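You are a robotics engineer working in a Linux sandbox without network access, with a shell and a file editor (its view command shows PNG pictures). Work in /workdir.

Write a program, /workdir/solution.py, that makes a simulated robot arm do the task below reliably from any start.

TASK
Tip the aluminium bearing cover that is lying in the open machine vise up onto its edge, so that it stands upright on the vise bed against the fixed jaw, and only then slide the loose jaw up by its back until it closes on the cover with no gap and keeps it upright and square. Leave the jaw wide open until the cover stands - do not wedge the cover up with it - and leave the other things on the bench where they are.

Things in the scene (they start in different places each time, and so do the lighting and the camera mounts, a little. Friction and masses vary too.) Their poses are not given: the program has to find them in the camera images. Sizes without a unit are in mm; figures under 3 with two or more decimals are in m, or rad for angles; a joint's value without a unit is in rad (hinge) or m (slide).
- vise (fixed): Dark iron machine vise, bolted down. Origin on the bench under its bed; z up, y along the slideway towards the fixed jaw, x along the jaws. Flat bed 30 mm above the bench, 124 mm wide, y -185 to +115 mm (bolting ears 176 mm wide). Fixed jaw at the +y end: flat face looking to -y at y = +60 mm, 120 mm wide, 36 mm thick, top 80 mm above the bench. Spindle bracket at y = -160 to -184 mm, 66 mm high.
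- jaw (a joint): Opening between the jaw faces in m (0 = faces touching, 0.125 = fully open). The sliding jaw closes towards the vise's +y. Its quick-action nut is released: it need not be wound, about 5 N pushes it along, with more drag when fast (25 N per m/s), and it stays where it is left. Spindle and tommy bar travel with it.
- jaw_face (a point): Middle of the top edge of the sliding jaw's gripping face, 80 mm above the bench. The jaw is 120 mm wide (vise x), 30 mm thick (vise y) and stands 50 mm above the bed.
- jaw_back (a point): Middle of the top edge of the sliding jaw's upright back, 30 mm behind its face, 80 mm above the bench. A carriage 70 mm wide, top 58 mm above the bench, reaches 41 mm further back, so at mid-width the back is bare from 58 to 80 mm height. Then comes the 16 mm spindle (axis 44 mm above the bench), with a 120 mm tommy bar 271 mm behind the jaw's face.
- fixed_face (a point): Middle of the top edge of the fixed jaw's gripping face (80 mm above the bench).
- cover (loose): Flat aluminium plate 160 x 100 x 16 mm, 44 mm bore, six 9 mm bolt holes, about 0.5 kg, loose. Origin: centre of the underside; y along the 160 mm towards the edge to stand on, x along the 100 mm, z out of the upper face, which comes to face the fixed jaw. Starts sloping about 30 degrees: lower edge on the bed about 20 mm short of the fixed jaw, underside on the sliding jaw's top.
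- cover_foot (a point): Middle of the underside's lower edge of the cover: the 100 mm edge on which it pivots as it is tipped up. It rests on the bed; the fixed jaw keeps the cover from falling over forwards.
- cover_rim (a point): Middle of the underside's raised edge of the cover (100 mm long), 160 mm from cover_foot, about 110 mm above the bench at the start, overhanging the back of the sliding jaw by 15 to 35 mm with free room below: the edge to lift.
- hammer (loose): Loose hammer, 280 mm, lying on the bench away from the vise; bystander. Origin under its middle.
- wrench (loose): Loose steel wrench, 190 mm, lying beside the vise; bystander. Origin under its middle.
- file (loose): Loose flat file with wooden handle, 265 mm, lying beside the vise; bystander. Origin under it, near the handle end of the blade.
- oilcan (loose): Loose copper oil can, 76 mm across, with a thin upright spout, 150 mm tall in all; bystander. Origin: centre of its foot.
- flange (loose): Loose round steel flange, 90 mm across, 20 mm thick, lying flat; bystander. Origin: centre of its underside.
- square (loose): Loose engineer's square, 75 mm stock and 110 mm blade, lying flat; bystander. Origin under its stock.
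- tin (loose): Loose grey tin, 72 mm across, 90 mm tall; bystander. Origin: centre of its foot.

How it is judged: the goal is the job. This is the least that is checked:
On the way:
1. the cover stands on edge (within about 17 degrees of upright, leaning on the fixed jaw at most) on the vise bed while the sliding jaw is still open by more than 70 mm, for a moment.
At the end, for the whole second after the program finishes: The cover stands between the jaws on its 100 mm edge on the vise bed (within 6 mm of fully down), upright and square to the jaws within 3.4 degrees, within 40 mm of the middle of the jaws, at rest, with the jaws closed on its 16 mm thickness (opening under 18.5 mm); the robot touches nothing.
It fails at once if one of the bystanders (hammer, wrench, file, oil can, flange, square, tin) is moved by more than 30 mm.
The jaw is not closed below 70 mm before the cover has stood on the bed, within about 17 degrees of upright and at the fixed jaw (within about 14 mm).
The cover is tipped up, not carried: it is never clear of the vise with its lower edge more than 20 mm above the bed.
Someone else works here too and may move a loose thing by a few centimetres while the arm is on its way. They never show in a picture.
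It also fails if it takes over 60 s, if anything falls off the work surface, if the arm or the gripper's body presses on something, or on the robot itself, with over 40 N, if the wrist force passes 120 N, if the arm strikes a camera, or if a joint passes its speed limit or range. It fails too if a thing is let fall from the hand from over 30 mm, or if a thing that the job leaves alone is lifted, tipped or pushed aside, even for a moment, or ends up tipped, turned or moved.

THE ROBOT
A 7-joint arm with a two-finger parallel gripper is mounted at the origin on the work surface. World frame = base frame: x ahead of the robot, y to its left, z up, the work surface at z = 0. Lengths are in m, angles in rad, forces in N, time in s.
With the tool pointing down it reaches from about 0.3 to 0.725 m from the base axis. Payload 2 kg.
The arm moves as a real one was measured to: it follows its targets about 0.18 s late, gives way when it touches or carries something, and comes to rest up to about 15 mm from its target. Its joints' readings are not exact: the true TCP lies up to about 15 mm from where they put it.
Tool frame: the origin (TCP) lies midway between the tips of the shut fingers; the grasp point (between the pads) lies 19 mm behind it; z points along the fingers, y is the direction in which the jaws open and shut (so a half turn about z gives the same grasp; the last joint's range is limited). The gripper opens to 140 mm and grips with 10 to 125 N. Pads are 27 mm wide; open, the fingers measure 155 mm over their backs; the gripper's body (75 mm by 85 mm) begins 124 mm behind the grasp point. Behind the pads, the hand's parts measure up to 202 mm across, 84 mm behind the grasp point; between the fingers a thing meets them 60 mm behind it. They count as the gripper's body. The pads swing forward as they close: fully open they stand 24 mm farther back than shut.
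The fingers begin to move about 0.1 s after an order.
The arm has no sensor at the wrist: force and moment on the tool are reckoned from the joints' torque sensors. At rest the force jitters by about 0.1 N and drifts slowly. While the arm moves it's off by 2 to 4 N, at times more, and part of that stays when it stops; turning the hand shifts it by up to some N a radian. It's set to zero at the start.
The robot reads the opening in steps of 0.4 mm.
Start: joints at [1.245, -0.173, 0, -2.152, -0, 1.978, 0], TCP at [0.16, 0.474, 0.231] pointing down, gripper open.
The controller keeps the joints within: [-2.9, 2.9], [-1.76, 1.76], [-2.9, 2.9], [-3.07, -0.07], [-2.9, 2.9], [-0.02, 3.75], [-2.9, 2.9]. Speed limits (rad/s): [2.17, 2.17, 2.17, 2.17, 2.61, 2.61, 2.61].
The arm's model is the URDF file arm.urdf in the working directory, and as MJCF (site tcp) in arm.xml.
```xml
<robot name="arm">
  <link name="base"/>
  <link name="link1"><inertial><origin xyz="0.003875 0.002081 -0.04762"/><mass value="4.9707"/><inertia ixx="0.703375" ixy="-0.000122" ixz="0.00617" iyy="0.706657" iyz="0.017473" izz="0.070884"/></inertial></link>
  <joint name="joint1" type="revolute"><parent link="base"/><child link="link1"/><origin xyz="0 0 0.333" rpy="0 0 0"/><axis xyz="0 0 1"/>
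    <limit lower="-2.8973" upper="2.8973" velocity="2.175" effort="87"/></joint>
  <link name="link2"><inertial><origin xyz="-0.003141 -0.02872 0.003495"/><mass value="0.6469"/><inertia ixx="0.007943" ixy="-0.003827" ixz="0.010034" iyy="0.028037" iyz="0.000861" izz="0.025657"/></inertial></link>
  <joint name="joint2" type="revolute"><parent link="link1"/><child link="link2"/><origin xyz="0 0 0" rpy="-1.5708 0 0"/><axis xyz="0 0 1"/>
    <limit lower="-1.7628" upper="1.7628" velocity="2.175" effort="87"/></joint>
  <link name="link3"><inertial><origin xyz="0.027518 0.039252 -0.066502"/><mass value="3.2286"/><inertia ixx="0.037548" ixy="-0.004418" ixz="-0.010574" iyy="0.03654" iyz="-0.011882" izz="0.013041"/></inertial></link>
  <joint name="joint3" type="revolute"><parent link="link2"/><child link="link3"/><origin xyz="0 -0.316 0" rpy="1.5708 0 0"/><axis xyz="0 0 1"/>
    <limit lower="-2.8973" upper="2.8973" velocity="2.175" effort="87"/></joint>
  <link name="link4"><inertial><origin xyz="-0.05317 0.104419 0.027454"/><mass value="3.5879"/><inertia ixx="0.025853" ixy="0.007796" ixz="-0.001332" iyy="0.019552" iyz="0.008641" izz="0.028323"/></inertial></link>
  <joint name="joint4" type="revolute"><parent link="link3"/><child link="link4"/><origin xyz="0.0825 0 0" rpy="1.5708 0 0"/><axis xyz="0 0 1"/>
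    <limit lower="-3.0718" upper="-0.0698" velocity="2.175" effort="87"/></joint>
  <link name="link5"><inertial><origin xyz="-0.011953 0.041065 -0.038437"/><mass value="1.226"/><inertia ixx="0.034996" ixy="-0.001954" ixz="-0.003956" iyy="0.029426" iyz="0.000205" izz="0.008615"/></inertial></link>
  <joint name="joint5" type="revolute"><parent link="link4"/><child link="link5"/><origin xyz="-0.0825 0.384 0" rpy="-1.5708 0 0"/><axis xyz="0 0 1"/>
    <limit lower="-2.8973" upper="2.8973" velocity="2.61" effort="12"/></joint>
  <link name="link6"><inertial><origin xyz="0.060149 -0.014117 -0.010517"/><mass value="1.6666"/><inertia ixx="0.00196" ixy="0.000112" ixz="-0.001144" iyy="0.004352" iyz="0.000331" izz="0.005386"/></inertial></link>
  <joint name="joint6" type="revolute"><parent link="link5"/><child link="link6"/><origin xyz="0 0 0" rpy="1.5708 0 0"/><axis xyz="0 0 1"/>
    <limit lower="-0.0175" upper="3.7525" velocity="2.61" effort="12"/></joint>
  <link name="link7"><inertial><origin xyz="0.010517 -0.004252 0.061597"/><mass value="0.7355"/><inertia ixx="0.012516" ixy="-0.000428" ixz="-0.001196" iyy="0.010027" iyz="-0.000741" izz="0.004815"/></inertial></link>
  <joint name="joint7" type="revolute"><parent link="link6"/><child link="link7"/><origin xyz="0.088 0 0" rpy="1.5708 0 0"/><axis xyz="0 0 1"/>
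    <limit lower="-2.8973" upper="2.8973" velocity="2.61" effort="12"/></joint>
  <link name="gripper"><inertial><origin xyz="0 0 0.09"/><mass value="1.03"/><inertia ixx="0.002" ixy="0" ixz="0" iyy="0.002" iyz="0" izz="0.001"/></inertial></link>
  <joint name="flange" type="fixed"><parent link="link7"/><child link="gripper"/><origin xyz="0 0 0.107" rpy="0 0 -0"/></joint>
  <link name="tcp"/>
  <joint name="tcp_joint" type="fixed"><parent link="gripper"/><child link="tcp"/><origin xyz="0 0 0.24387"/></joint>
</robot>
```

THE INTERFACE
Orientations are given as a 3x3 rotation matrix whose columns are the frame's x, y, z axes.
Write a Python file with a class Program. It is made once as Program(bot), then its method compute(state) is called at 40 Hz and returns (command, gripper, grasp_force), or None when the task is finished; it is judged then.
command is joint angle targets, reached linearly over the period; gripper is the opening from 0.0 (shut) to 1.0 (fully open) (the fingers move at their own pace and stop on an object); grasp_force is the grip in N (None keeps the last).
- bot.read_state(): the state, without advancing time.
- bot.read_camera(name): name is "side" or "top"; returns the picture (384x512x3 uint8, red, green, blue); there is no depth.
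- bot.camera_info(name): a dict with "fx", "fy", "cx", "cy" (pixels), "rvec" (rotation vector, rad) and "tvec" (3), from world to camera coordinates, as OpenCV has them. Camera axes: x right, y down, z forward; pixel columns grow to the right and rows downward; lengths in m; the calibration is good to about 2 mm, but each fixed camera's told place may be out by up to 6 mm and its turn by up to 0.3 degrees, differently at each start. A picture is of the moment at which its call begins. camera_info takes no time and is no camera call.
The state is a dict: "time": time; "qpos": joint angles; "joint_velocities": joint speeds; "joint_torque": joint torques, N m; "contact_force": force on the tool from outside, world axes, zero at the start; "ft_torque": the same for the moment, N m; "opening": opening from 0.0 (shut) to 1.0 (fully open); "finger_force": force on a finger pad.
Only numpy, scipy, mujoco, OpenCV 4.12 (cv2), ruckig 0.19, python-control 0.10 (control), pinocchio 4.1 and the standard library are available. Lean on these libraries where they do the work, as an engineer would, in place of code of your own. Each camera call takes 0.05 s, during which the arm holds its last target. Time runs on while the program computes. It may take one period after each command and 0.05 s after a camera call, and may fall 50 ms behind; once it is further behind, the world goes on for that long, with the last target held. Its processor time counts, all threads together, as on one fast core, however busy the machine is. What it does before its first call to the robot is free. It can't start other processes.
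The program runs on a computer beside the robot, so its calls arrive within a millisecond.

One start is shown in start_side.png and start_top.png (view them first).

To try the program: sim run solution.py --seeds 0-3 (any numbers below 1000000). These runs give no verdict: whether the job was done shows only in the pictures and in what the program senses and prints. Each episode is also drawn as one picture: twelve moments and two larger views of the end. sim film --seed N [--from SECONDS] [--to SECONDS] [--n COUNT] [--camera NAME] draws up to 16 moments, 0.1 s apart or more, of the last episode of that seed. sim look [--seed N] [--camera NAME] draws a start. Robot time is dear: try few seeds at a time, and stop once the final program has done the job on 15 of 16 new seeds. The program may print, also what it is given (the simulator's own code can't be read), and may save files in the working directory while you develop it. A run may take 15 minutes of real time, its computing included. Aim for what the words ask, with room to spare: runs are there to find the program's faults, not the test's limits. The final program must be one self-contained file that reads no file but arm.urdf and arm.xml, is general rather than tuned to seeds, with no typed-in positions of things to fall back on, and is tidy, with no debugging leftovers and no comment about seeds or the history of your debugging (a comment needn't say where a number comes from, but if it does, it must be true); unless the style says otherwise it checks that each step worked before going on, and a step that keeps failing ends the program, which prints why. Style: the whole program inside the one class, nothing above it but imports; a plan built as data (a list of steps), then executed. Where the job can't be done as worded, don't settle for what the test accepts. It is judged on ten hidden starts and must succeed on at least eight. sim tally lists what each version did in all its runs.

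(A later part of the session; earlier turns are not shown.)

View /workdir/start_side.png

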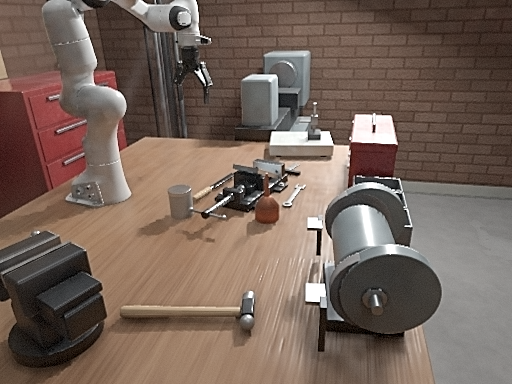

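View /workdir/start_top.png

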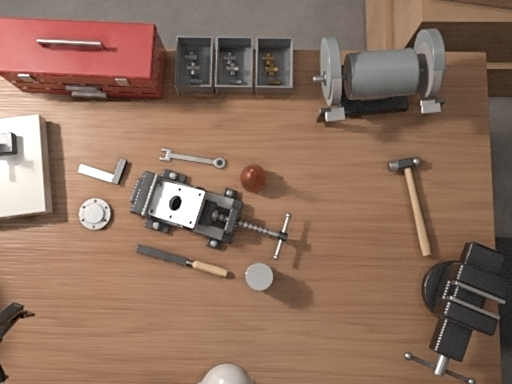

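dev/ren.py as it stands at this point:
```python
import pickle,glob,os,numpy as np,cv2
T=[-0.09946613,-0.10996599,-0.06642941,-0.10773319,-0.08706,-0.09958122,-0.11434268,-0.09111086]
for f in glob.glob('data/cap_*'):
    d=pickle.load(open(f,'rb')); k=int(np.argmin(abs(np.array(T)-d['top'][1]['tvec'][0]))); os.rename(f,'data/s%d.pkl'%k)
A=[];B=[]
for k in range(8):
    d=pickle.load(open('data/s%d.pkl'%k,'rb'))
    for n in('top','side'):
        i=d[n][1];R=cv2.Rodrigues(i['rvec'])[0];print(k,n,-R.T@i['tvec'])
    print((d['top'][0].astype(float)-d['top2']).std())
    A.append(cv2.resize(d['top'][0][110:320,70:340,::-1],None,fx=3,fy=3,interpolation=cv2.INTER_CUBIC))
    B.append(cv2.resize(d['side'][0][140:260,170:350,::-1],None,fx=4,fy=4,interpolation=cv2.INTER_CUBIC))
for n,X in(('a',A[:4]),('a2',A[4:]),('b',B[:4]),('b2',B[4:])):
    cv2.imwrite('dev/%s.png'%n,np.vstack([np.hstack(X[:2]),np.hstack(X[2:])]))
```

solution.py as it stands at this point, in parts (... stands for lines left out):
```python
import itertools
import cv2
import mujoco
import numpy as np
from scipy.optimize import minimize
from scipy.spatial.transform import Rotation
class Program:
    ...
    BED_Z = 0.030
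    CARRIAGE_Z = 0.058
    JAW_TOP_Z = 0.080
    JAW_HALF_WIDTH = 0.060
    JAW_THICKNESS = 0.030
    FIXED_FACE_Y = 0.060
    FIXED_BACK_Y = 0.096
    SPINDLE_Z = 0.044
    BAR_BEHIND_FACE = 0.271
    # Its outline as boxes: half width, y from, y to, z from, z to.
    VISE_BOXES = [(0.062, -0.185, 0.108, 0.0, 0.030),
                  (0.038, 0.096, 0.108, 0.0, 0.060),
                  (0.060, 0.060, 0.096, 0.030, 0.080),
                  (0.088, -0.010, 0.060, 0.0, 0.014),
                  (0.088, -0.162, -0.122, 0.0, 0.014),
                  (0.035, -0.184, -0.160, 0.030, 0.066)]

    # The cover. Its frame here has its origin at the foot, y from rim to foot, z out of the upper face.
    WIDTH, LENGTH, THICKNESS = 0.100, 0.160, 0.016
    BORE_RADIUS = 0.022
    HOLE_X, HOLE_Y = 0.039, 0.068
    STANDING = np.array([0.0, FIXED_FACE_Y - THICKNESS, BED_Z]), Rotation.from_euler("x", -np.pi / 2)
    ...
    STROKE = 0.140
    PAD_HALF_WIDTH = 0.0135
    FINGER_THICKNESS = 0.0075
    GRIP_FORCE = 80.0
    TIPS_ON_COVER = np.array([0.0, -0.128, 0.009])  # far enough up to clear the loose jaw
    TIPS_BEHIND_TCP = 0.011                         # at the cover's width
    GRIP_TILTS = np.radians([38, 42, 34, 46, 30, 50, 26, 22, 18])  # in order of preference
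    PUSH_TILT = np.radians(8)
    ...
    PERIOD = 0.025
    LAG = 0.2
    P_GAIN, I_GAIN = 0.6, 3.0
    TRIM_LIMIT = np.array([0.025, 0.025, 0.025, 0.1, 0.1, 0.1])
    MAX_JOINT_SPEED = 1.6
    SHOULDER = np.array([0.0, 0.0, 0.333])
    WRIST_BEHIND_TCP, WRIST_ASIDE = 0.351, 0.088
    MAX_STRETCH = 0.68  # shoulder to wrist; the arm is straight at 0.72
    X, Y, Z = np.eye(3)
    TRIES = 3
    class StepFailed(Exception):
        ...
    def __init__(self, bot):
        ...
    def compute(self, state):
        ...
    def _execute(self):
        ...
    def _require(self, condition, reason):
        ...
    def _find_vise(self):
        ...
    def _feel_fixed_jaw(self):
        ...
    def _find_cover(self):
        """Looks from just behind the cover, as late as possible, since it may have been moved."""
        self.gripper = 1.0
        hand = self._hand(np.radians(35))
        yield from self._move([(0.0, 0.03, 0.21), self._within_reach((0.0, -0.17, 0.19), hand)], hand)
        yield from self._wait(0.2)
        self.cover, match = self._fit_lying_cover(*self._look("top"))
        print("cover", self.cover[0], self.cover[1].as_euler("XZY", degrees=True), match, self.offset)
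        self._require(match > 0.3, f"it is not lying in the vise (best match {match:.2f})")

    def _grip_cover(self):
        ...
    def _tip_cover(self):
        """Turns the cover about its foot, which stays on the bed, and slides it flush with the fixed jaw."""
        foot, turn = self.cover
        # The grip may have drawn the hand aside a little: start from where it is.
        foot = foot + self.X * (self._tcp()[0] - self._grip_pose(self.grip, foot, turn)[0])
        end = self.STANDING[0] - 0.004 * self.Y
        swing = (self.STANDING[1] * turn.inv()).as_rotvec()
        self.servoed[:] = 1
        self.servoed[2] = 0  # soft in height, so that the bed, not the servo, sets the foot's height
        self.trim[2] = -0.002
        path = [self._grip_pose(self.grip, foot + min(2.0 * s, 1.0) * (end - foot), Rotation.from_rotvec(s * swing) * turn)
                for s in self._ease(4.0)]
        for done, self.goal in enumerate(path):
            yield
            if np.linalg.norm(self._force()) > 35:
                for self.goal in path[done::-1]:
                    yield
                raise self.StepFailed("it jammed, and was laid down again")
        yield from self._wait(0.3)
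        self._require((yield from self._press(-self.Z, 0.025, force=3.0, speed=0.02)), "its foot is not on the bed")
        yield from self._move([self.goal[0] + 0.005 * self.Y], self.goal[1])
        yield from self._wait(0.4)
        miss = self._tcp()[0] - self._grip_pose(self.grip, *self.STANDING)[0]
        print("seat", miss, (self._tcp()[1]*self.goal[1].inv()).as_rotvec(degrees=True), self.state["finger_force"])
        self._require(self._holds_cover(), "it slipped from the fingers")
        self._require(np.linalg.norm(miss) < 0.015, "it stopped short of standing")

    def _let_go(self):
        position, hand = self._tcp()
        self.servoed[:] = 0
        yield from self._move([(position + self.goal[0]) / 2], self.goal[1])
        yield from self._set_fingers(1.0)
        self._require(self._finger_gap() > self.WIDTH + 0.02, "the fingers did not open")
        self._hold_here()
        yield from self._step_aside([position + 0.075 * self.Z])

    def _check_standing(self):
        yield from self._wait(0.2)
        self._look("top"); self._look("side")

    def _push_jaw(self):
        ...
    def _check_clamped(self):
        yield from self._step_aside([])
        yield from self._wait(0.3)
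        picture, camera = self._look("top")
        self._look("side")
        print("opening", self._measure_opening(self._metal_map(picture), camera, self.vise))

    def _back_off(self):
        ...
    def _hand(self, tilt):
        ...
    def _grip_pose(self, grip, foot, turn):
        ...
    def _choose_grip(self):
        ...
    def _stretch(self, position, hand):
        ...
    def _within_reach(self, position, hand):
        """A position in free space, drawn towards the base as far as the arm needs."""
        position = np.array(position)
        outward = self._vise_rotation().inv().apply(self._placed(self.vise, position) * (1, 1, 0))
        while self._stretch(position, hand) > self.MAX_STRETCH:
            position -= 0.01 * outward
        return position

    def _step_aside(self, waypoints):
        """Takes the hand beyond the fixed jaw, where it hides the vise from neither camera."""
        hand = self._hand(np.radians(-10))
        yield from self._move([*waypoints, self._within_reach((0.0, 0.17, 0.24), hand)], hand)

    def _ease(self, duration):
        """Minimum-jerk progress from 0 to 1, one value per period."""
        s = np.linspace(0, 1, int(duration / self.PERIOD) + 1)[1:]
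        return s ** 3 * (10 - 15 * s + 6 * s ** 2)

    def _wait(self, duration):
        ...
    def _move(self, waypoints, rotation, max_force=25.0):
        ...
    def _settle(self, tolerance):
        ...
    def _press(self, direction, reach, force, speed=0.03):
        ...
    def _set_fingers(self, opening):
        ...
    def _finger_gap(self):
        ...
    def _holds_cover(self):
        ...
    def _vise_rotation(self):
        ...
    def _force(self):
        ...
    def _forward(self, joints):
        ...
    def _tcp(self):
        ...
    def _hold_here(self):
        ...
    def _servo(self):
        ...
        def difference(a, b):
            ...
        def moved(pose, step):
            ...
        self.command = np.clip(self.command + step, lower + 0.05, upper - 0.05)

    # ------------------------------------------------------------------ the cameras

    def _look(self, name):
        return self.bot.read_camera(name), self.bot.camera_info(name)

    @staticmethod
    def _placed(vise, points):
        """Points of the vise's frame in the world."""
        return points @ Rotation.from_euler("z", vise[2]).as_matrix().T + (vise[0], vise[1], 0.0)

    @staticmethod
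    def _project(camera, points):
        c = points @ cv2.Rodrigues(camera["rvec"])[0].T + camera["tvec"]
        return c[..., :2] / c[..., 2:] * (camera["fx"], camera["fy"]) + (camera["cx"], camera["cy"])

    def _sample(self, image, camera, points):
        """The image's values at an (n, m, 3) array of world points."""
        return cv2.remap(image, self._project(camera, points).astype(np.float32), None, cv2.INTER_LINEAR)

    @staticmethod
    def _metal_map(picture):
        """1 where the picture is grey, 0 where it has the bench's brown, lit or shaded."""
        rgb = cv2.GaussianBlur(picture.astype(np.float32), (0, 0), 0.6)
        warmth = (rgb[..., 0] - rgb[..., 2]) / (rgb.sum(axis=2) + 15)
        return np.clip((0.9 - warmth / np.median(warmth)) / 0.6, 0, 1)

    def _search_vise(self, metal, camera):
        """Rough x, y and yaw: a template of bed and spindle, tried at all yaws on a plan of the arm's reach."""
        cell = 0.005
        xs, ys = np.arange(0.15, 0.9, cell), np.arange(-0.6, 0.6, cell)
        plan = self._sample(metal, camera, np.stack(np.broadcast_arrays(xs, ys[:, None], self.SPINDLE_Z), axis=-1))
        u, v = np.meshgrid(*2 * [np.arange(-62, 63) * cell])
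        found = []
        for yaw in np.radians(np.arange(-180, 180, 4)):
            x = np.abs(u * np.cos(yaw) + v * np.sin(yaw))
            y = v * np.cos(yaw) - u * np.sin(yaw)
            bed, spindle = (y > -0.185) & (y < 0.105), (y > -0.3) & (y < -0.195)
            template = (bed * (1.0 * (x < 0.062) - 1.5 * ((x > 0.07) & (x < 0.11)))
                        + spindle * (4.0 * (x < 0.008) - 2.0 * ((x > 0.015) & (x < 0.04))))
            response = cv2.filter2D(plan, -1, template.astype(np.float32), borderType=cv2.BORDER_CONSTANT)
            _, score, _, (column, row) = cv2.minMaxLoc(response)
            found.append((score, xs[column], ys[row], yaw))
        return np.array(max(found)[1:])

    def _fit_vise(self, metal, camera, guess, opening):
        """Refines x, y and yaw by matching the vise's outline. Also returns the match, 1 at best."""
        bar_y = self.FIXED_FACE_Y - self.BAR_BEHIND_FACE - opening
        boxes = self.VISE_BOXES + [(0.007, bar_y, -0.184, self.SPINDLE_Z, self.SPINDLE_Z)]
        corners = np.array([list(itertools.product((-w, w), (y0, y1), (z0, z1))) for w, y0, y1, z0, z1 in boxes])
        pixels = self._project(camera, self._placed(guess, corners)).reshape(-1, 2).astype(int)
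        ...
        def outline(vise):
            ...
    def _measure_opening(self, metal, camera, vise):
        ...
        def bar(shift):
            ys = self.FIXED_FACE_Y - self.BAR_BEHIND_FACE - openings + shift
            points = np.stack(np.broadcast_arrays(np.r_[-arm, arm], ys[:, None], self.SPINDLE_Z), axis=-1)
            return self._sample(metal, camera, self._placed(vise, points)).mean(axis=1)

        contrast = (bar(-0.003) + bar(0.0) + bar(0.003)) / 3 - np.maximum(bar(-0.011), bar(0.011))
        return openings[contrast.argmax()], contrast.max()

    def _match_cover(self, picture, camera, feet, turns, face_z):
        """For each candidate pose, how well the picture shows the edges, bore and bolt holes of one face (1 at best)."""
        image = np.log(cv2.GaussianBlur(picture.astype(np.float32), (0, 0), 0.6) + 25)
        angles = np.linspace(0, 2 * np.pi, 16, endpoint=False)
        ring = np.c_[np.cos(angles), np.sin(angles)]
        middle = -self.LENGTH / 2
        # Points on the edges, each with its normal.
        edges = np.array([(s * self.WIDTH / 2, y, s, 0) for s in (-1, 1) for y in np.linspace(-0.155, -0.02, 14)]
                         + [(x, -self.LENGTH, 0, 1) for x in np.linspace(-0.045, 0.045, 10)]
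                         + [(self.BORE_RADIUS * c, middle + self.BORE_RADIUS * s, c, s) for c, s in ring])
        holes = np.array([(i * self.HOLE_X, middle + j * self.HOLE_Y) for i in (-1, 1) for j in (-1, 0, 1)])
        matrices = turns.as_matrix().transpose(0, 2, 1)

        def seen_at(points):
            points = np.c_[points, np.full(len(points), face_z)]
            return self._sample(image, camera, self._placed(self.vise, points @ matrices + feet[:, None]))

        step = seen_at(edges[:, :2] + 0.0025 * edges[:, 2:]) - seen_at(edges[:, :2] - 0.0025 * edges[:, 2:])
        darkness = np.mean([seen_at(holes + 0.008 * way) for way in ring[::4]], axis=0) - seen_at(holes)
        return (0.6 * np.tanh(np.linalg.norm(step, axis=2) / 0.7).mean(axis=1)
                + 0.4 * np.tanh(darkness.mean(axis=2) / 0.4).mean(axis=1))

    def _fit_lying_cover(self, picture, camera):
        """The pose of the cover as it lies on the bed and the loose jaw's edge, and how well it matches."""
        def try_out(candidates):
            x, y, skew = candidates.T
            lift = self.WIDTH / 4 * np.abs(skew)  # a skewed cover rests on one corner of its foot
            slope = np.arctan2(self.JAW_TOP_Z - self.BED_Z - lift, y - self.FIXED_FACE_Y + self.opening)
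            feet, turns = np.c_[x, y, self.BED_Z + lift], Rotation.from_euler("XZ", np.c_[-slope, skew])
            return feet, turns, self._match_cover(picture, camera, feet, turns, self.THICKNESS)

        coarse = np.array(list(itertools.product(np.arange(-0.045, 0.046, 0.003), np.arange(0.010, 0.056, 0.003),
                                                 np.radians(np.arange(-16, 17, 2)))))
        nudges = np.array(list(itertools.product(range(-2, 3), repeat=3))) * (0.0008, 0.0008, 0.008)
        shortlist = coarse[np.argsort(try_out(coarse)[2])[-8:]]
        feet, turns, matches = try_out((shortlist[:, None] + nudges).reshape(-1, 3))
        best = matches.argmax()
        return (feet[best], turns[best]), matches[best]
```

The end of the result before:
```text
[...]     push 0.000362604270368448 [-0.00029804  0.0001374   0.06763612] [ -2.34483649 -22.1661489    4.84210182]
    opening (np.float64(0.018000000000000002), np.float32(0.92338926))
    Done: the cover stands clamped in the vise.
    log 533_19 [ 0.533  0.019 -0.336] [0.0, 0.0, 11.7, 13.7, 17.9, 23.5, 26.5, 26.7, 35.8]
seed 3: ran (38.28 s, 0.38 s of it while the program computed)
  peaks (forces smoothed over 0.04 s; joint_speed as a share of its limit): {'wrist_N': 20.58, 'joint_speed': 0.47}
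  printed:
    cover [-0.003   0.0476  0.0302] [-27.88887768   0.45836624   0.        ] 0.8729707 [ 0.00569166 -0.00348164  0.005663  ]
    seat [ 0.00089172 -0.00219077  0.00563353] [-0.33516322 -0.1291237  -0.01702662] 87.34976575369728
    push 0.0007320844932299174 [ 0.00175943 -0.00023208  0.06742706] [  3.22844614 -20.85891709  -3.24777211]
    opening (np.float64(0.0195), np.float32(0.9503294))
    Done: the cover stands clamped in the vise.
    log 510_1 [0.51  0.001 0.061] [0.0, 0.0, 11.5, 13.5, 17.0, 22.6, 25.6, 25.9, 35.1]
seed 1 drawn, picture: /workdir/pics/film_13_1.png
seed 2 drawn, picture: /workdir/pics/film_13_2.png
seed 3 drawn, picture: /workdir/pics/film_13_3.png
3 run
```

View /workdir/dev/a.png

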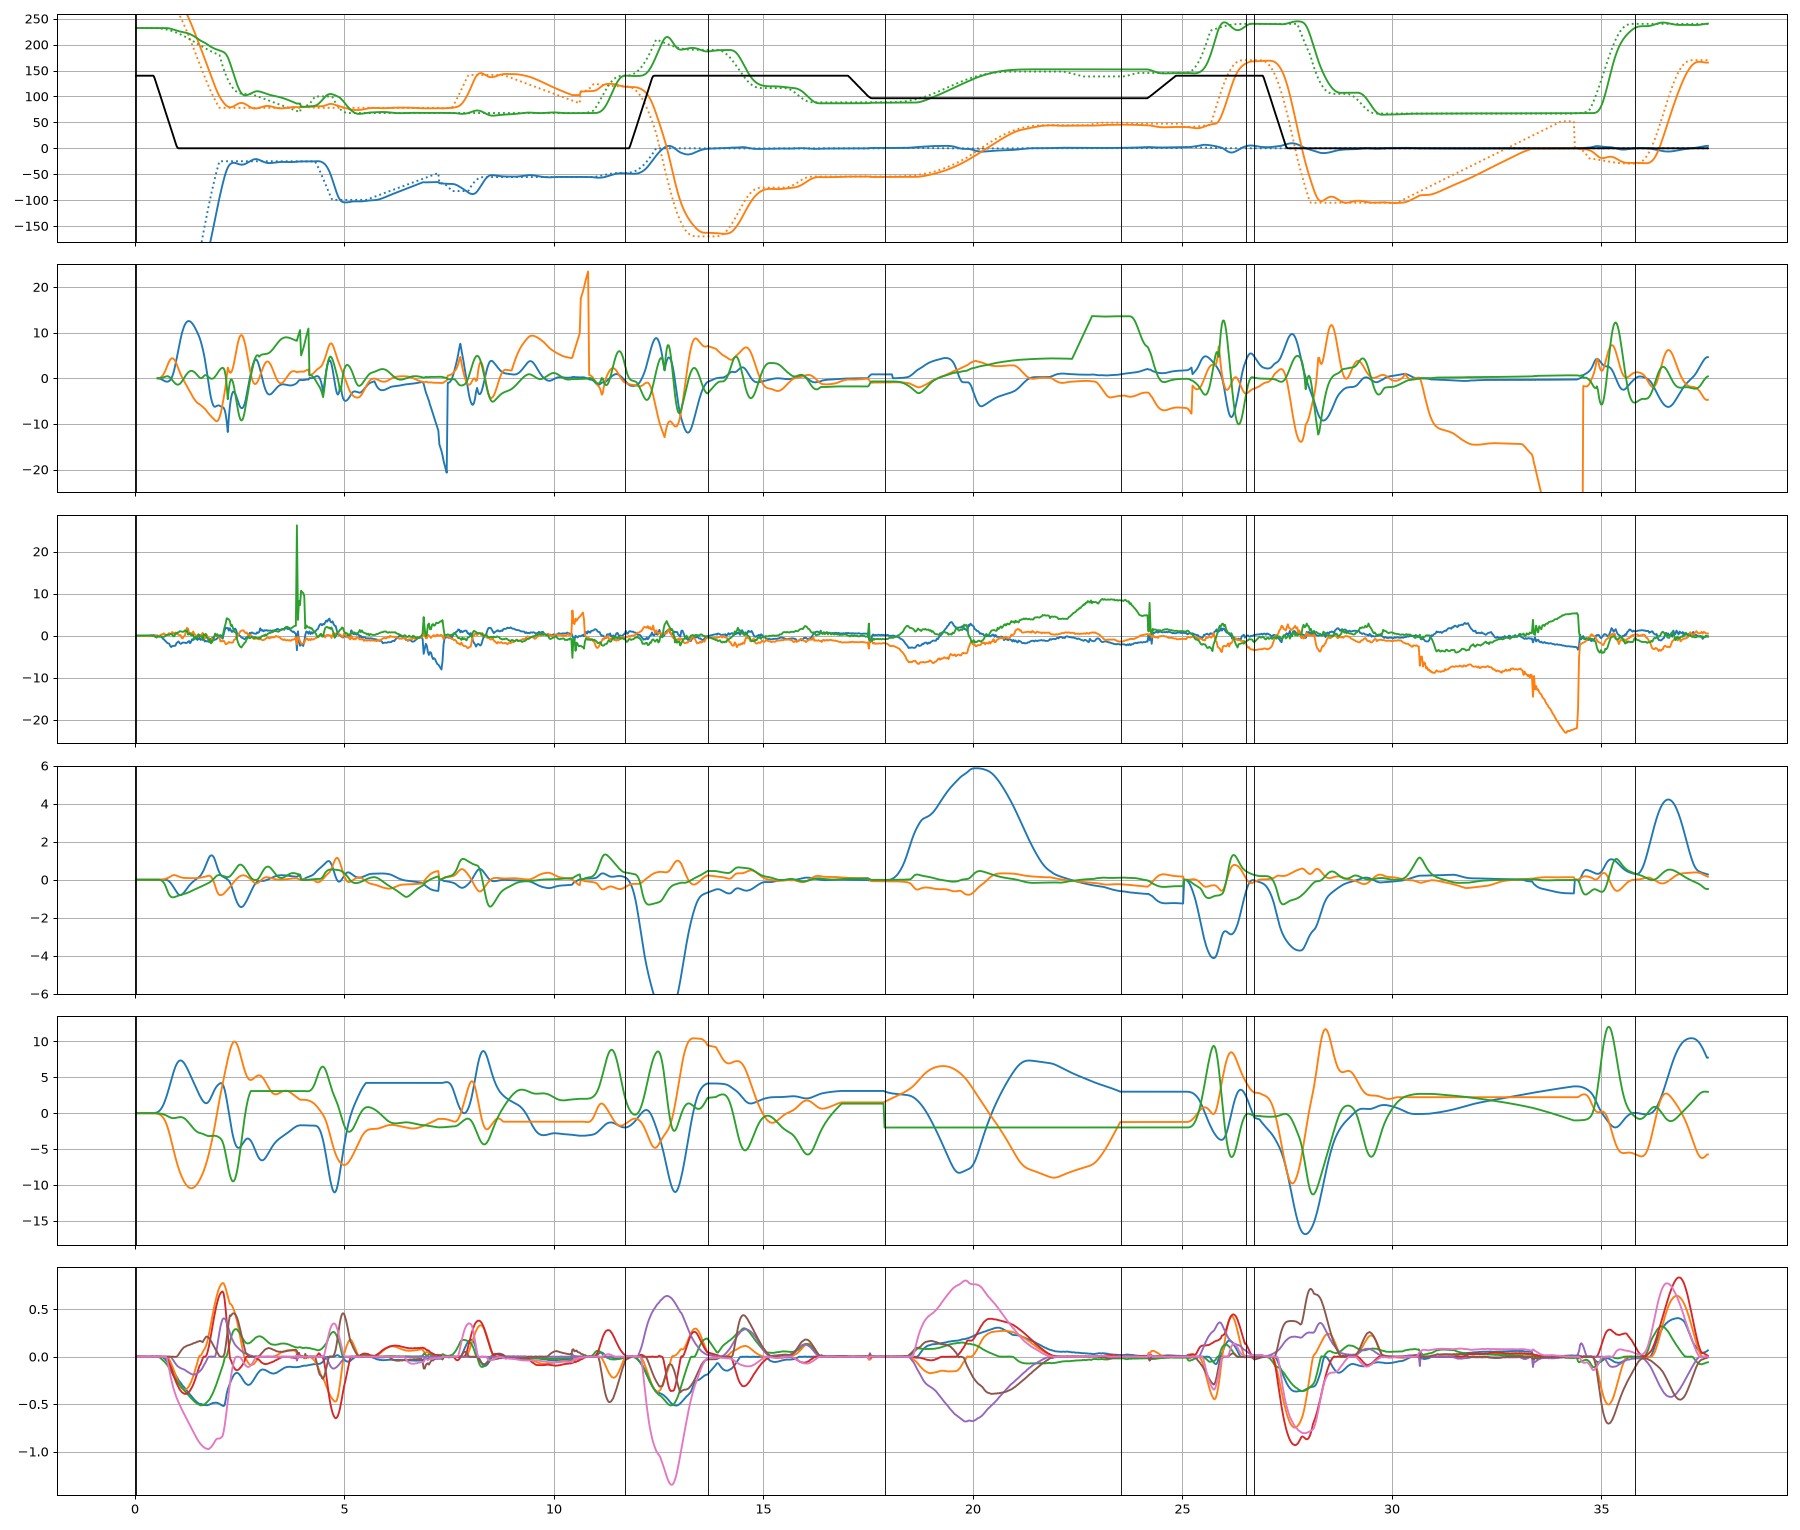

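```bash
cd /workdir; cat > dev/show.py <<'E'
import pickle,sys,glob,os,numpy as np,cv2
sys.path.insert(0,'.');from solution import Program as Pg
rows=[]
for f in sys.argv[1:]:
    d=pickle.load(open(f,'rb'));row=[]
    for tag,n,im,c in d['pics'][1:6]:
        w=(130,100) if n=='top' else (80,100)
        c0=(Pg._project(c,Pg._placed(d['vise'],np.array([0,-.05,.07] if n=='top' else [0,0,.1])))-np.array(w)/2).astype(int)
        row.append(cv2.resize(im[c0[1]:c0[1]+w[1],c0[0]:c0[0]+w[0],::-1],None,fx=3.6,fy=3.6,interpolation=cv2.INTER_CUBIC))
    rows.append(np.hstack(row))
W=max(r.shape[1] for r in rows)
cv2.imwrite('dev/b.png',np.vstack([np.pad(r,((0,0),(0,W-r.shape[1]),(0,0))) for r in rows]))
E
python dev/show.py logs/5*.pkl
```

View /workdir/dev/b.png

View /workdir/pics/film_13_1.png

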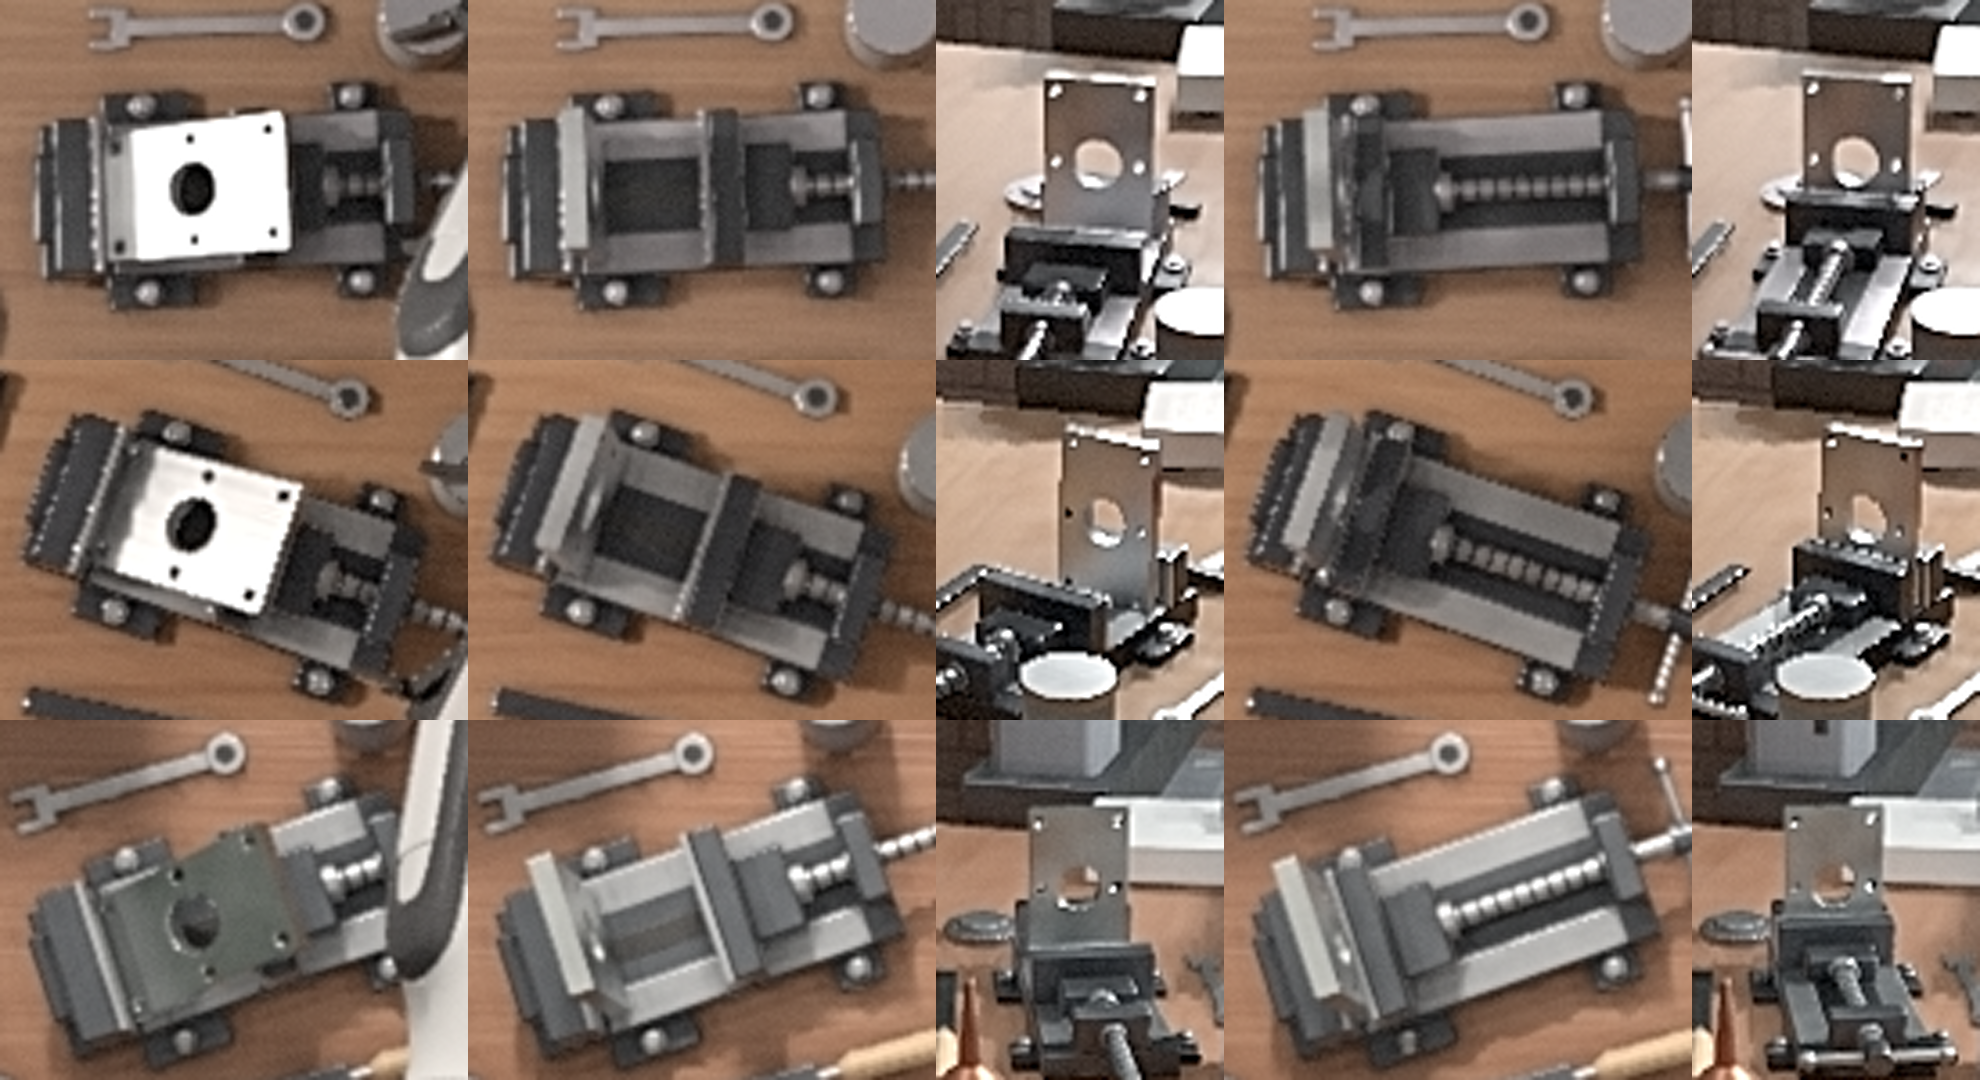

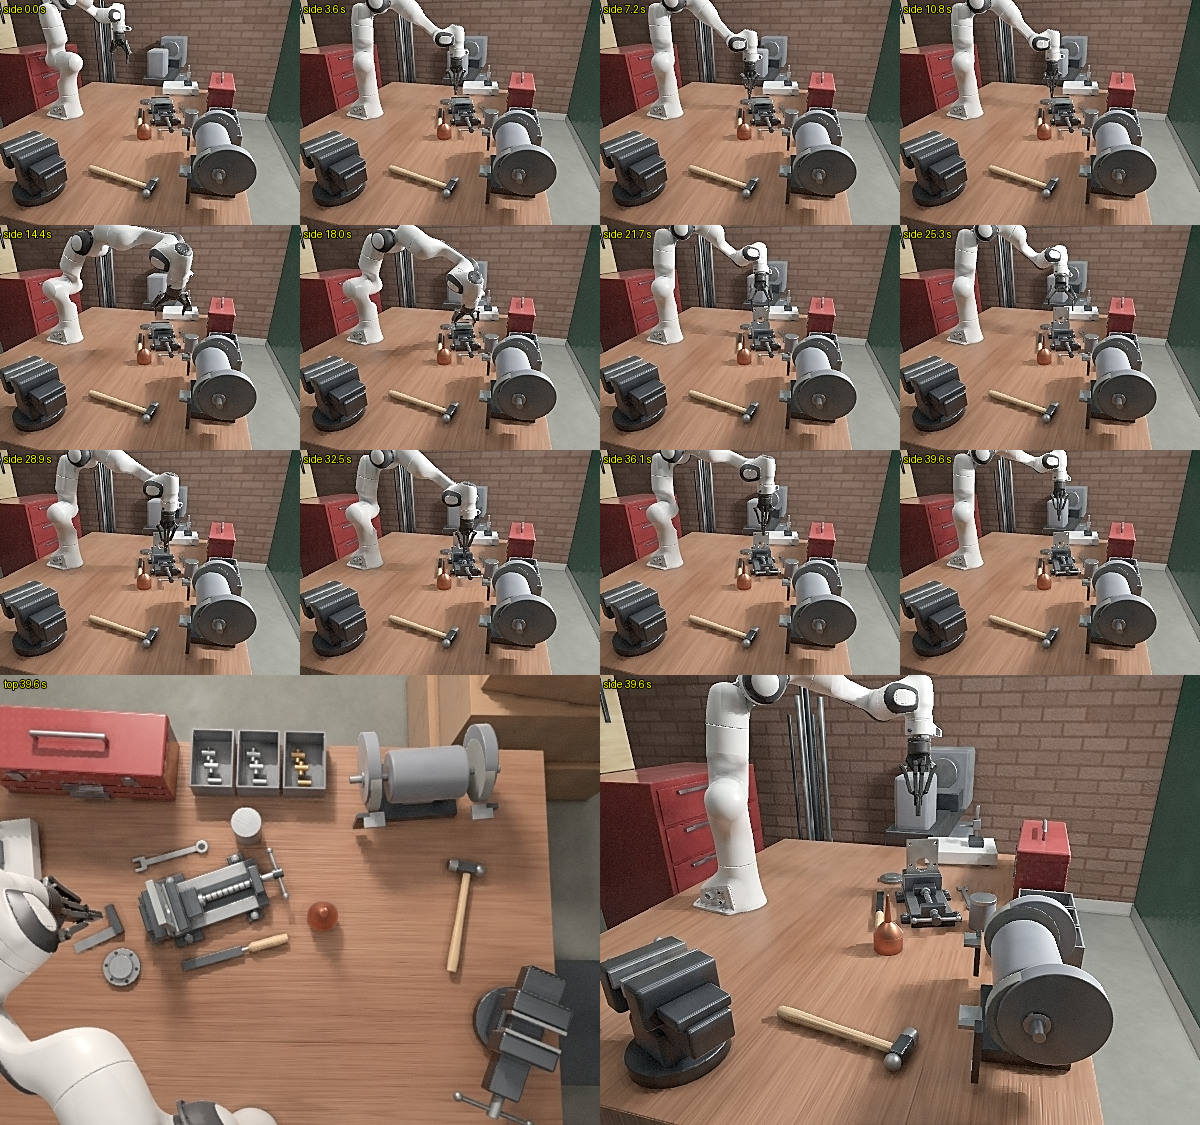

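```bash
cd /workdir; python - <<'E'
s=open('solution.py').read()
a=s.index("    def _match_cover(");b=s.index("    def _fit_lying_cover")
s=s[:a]+'''    @staticmethod
    def _log_image(picture):
        return np.log(cv2.GaussianBlur(picture.astype(np.float32), (0, 0), 0.6) + 25)

    def _match_face(self, image, camera, feet, turns):
        """For each candidate pose of the cover, how well the image shows its upper face (1 at best).

        The face mirrors the room and may have any brightness, so the match rests on shape:
        steps at the edges and the bore, dark bolt holes, and an even surface in between.
        """
        angles = np.linspace(0, 2 * np.pi, 16, endpoint=False)
        ring = np.c_[np.cos(angles), np.sin(angles)]
        middle = -self.LENGTH / 2
        edges = np.array([(s * self.WIDTH / 2, y, s, 0) for s in (-1, 1) for y in np.linspace(-0.155, -0.02, 14)]
                         + [(x, -self.LENGTH, 0, 1) for x in np.linspace(-0.045, 0.045, 10)]
                         + [(self.BORE_RADIUS * c, middle + self.BORE_RADIUS * s, c, s) for c, s in ring])
        edges, across = edges[:, :2], 0.0025 * edges[:, 2:]
        holes = np.array([(i * self.HOLE_X, middle + j * self.HOLE_Y) for i in (-1, 1) for j in (-1, 0, 1)])
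        plain = np.array(list(itertools.product(np.linspace(-0.04, 0.04, 5), (-0.132, -0.122, -0.112, -0.046))))
        matrices = turns.as_matrix().transpose(0, 2, 1)

        def seen_at(points):
            points = np.c_[points, np.full(len(points), self.THICKNESS)]
            return self._sample(image, camera, self._placed(self.vise, points @ matrices + feet[:, None]))

        def strength(differences):
            return np.tanh(differences / 0.25).mean(axis=1)

        steps = np.abs(seen_at(edges + across) - seen_at(edges - across)).max(axis=2)
        darkness = (np.mean([seen_at(holes + 0.008 * way) for way in ring[::4]], axis=0) - seen_at(holes)).mean(axis=2)
        surface = seen_at(plain).mean(axis=2)
        unevenness = np.abs(surface - np.median(surface, axis=1, keepdims=True))
        return 0.6 * strength(steps) + 0.4 * strength(darkness) - 0.5 * strength(unevenness)

'''+s[b:]
s=s.replace("self._match_cover(picture, camera, feet, turns, self.THICKNESS)","self._match_face(image, camera, feet, turns)")
s=s.replace('''        def try_out(candidates):''','''        image = self._log_image(picture)

        def try_out(candidates):''')
s+='''
    def _fit_standing_cover(self, picture, camera):
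        """The x, y and yaw of a standing cover's rim, seen from above as a light bar, and its contrast."""
        image = self._log_image(picture).mean(axis=2)
        candidates = np.array(list(itertools.product(np.arange(-0.04, 0.041, 0.002), np.arange(0.035, 0.085, 0.001),
                                                     np.radians(np.arange(-6, 7, 1.5)))))
        matrices = Rotation.from_euler("z", candidates[:, 2:]).as_matrix().transpose(0, 2, 1)
        centres = np.c_[candidates[:, :2], np.full(len(candidates), self.BED_Z + self.LENGTH)]

        def seen_at(xs, ys):
            points = np.array(list(itertools.product(xs, ys, [0.0])))
            return self._sample(image, camera, self._placed(self.vise, points @ matrices + centres[:, None])).mean(axis=1)

        along, across = np.linspace(-0.044, 0.044, 8), (-0.004, 0.004)
        inset = 0.0025
        steps = np.array([seen_at(along, [s * (self.THICKNESS / 2 - inset)]) - seen_at(along, [s * (self.THICKNESS / 2 + inset)])
                          for s in (-1, 1)]
                         + [seen_at([s * (self.WIDTH / 2 - inset)], across) - seen_at([s * (self.WIDTH / 2 + inset)], across)
                            for s in (-1, 1)])
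        contrast = (steps[:2].min(axis=0) + steps.mean(axis=0)) / 2
        return candidates[contrast.argmax()], contrast.max()
'''
open('solution.py','w').write(s)
E
cat > dev/tv2.py <<'E'
import pickle,sys,glob,time,numpy as np,cv2
sys.path.insert(0,'.');from solution import Program
np.set_printoptions(precision=1,suppress=True);cv2.setNumThreads(1)
p=Program.__new__(Program)
def vise(im,c):
    m=p._metal_map(im);g=p._search_vise(m,c);o,_=p._measure_opening(m,c,g);p.vise,q=p._fit_vise(m,c,g,o);p.opening,oq=p._measure_opening(m,c,p.vise);return q
def rep(n,im,c):
    t=time.time();(f,T),m=p._fit_lying_cover(im,c);t1=time.time();r,k=p._fit_standing_cover(im,c);t2=time.time();o,oq=p._measure_opening(p._metal_map(im),c,p.vise)
    print('%-36s'%n,'lie %.2f'%m,f[:2]*1e3,T.as_euler('XZY',degrees=True)[:2],'| stand %.2f'%k,r*[1e3,1e3,57.3],'| open %.1f %.2f'%(o*1e3,oq),'t %.2f %.2f'%(t1-t,t2-t1))
if len(sys.argv)==1:
  for k in range(8):
    im,c=pickle.load(open('data/s%d.pkl'%k,'rb'))['top'];q=vise(im,c);rep('s%d %.2f'%(k,q),im,c)
for f in sys.argv[1:] or sorted(glob.glob('logs/*')):
    d=pickle.load(open(f,'rb'));vise(*d['pics'][0][2:])
    for tag,n,im,c in d['pics']:
        if n=='top':rep(f[5:-4]+' '+tag,im,c)
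E
python dev/tv2.py
```

```text
s0 0.84                              lie 0.83 [ 3. 49.] [-27.1   0.5] | stand 0.16 [-12.  42.  -6.] | open 108.5 0.85 t 0.20 0.10
s1 0.83                              lie 0.56 [-6.  47.4] [-28.1   0.5] | stand 0.18 [-32.  41.  -6.] | open 106.0 0.69 t 0.17 0.10
s2 0.85                              lie 0.93 [ 0.  48.2] [-27.4   0.5] | stand 0.14 [-20.  42.   6.] | open 108.0 0.83 t 0.17 0.10
s3 0.84                              lie 0.96 [-3.  47.4] [-27.9   0.5] | stand 0.17 [-12.  42.   0.] | open 106.5 0.92 t 0.17 0.10
s4 0.85                              lie 0.89 [-3.8 46.8] [-27.8   0.5] | stand 0.15 [-22.  35.   6.] | open 107.5 0.75 t 0.16 0.10
s5 0.84                              lie 0.83 [-3.8 46.8] [-28.4  -0.9] | stand 0.14 [-26.  35.   6.] | open 105.0 0.86 t 0.17 0.10
s6 0.83                              lie 0.72 [-1.4 51.2] [-26.9   0. ] | stand 0.14 [-14.  47.  -6.] | open 107.5 0.64 t 0.17 0.10
s7 0.83                              lie 0.88 [ 2.2 47.4] [-28.1   0.5] | stand 0.08 [-20.   51.   -1.5] | open 106.0 0.77 t 0.17 0.10
510_1 find the vise                  lie 0.96 [-3.  47.6] [-27.9   0.5] | stand 0.17 [-12.  42.   0.] | open 106.5 0.92 t 0.17 0.10
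510_1 find the cover                 lie 0.97 [-3.  47.6] [-27.9   0.5] | stand 0.15 [-12.  42.   0.] | open 106.5 0.24 t 0.16 0.10
510_1 see that it stands             lie 0.28 [-30.8  28. ] [-32.7   4.9] | stand 0.42 [-2. 41.  0.] | open 106.5 0.88 t 0.17 0.10
510_1 see that it is clamped         lie 0.17 [-11.2   8.4] [-39.6 -10.5] | stand 0.41 [-4. 48.  0.] | open 19.5 0.95 t 0.17 0.10
533_19 find the vise                 lie 0.94 [-0.8 49. ] [-27.3   0.5] | stand 0.14 [-20.  42.   6.] | open 107.5 0.83 t 0.17 0.10
533_19 find the cover                lie 0.90 [ 2.2 48.2] [-27.4  -0.9] | stand 0.19 [-20.  40.  -6.] | open 37.5 0.00 t 0.17 0.10
533_19 see that it stands            lie 0.29 [-33.  13.] [-38.3   5.1] | stand 0.40 [-4. 42.  0.] | open 107.5 0.81 t 0.16 0.10
533_19 see that it is clamped        lie 0.16 [36.  56.6] [-24.1  -8. ] | stand 0.40 [-6. 49.  0.] | open 18.0 0.92 t 0.16 0.10
550_170 find the vise                lie 0.56 [-6.8 46.8] [-28.1   0.9] | stand 0.19 [-32.  41.  -6.] | open 106.0 0.69 t 0.17 0.10
550_170 find the cover               lie 0.57 [-6.8 47.4] [-28.    0.9] | stand 0.19 [-32.  41.  -6.] | open 106.5 0.49 t 0.17 0.10
550_170 see that it stands           lie 0.20 [-39.  22.] [-34.    9.5] | stand 0.37 [-4. 41.  0.] | open 106.0 0.69 t 0.17 0.09
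550_170 see that it is clamped       lie 0.19 [-21.  16.] [-36.2 -10.5] | stand 0.36 [-4. 48.  0.] | open 18.5 0.76 t 0.17 0.10
old0 find the vise                   lie 0.83 [ 3. 49.] [-27.1   0.5] | stand 0.16 [-12.  42.  -6.] | open 108.5 0.85 t 0.17 0.09
old0 find the cover                  lie 0.84 [ 3. 49.] [-27.1   0.5] | stand 0.16 [-10.  42.  -6.] | open 31.5 0.00 t 0.16 0.09
old0 find the cover                  lie 0.29 [-26.2  22. ] [-34.9  -2. ] | stand 0.44 [-4. 51.  0.] | open 32.0 0.00 t 0.16 0.09
old0 find the cover                  lie 0.27 [-36.8  17.6] [-35.5   6.5] | stand 0.41 [-4.  49.   1.5] | open 47.0 0.00 t 0.16 0.09
old0 find the cover                  lie 0.28 [-33.  22.] [-34.2   4.9] | stand 0.44 [-4. 49.  0.] | open 48.0 0.00 t 0.16 0.10
```

```bash
cd /workdir; python - <<'E'
s=open('solution.py').read()
def R(a,b):
    global s
    assert s.count(a)==1,a
    s=s.replace(a,b)
R("(0.062, -0.185, 0.108, 0.0, 0.030)","(0.062, -0.185, 0.115, 0.0, 0.030)")
R("(0.038, 0.096, 0.108, 0.0, 0.060)","(0.038, 0.096, 0.112, 0.0, 0.060)")
R("(0.088, -0.010, 0.060,","(0.088, -0.007, 0.063,")
R("(0.088, -0.162, -0.122,","(0.088, -0.159, -0.119,")
R("end = self.STANDING[0] - 0.004 * self.Y","end = self.STANDING[0] - 0.002 * self.Y")
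R('''        self._require((yield from self._press(-self.Z, 0.025, force=3.0, speed=0.02)), "its foot is not on the bed")
        yield from self._move([self.goal[0] + 0.005 * self.Y], self.goal[1])
        yield from self._wait(0.4)
''','''        yield from self._press(self.Y, 0.028, force=6.0)
        self._require((yield from self._press(-self.Z, 0.025, force=3.0)), "its foot is not on the bed")
        yield from self._wait(0.2)
''')
R("[(position + self.goal[0]) / 2]","[position + 0.4 * (self.goal[0] - position)]")
R("match > 0.3, f\"it is not lying","match > 0.4, f\"it is not lying")
R('''        yield from self._wait(0.2)
        self._look("top"); self._look("side")
''','''        yield from self._step_aside()
        picture, camera = self._look("top")
        self._look("side")
        x, lead, _ = self._standing_error(picture, camera)
        self._require(-0.010 < lead < 0.025 and abs(x) < 0.03, f"its rim is {x * 1e3:.0f}, {lead * 1e3:.0f} mm out of place")
''')
R('''        yield from self._step_aside([])
        yield from self._wait(0.3)
''','''        yield from self._step_aside()
''')
R('''        print("opening", self._measure_opening(self._metal_map(picture), camera, self.vise))
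''','''        _, lead, yaw = self._standing_error(picture, camera)
        self.opening, _ = self._measure_opening(self._metal_map(picture), camera, self.vise)
        print("opening", self.opening)
        self._require(self.opening < self.THICKNESS + 0.004, f"the jaws are {self.opening * 1e3:.0f} mm open")
        self._require(abs(lead) < 0.006 and abs(yaw) < np.radians(3.4), "it is not upright and square")

    def _standing_error(self, picture, camera):
        """How far the rim is, in x, y and yaw, from that of a cover standing flush. Fails if none stands."""
        rim, contrast = self._fit_standing_cover(picture, camera)
        print("rim", rim, contrast)
        self._require(contrast > 0.1 and self._fit_lying_cover(picture, camera)[1] < 0.4, "it is not standing")
        return rim - (self.FIXED_FACE_Y - self.THICKNESS / 2) * self.Y
''')
R('''        yield from self._step_aside([position + 0.075 * self.Z])
''','''        yield from self._move([position + 0.075 * self.Z], hand)
''')
R('''    def _step_aside(self, waypoints):
        """Takes the hand beyond the fixed jaw, where it hides the vise from neither camera."""
        hand = self._hand(np.radians(-10))
        yield from self._move([*waypoints, self._within_reach((0.0, 0.17, 0.24), hand)], hand)
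''','''    def _step_aside(self):
        """Takes the hand beyond the fixed jaw, where it does not hide the vise from the camera."""
        hand = self._hand(np.radians(-10))
        yield from self._move([self._within_reach((0.0, 0.17, 0.24), hand)], hand)
        yield from self._wait(0.2)
''')
open('solution.py','w').write(s)
E
python dev/tv2.py logs/5*.pkl | grep -v "find the cover"
```

```text
510_1 find the vise                  lie 0.96 [-3.  49.8] [-28.    0.5] | stand 0.16 [-20.   45.    1.5] | open 104.0 0.92 t 0.21 0.10
510_1 see that it stands             lie 0.29 [-30.8  30.2] [-32.8   4.9] | stand 0.41 [-2.  43.  -1.5] | open 104.0 0.88 t 0.18 0.10
510_1 see that it is clamped         lie 0.18 [36.   8.4] [-40.6  11.5] | stand 0.42 [-2. 51.  0.] | open 16.5 0.95 t 0.17 0.11
533_19 find the vise                 lie 0.94 [ 0.  50.6] [-27.3   0.5] | stand 0.14 [-20.  44.   6.] | open 106.0 0.83 t 0.17 0.10
533_19 see that it stands            lie 0.29 [20.2  8.4] [-41.2  -5.5] | stand 0.39 [-4. 43.  0.] | open 105.5 0.81 t 0.17 0.10
533_19 see that it is clamped        lie 0.14 [20.2  8.4] [-41.2  -5.5] | stand 0.39 [-4. 51.  0.] | open 16.5 0.92 t 0.17 0.10
550_170 find the vise                lie 0.56 [-6.8 49.8] [-28.    0.9] | stand 0.19 [-32.  44.  -6.] | open 103.5 0.68 t 0.13 0.06
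550_170 see that it stands           lie 0.21 [-42.   46.8] [-26.2  12.9] | stand 0.37 [-4. 43.  0.] | open 103.5 0.69 t 0.16 0.09
550_170 see that it is clamped       lie 0.19 [-21.   18.2] [-36.4 -10.5] | stand 0.36 [-4. 51.  0.] | open 15.5 0.76 t 0.17 0.10
```

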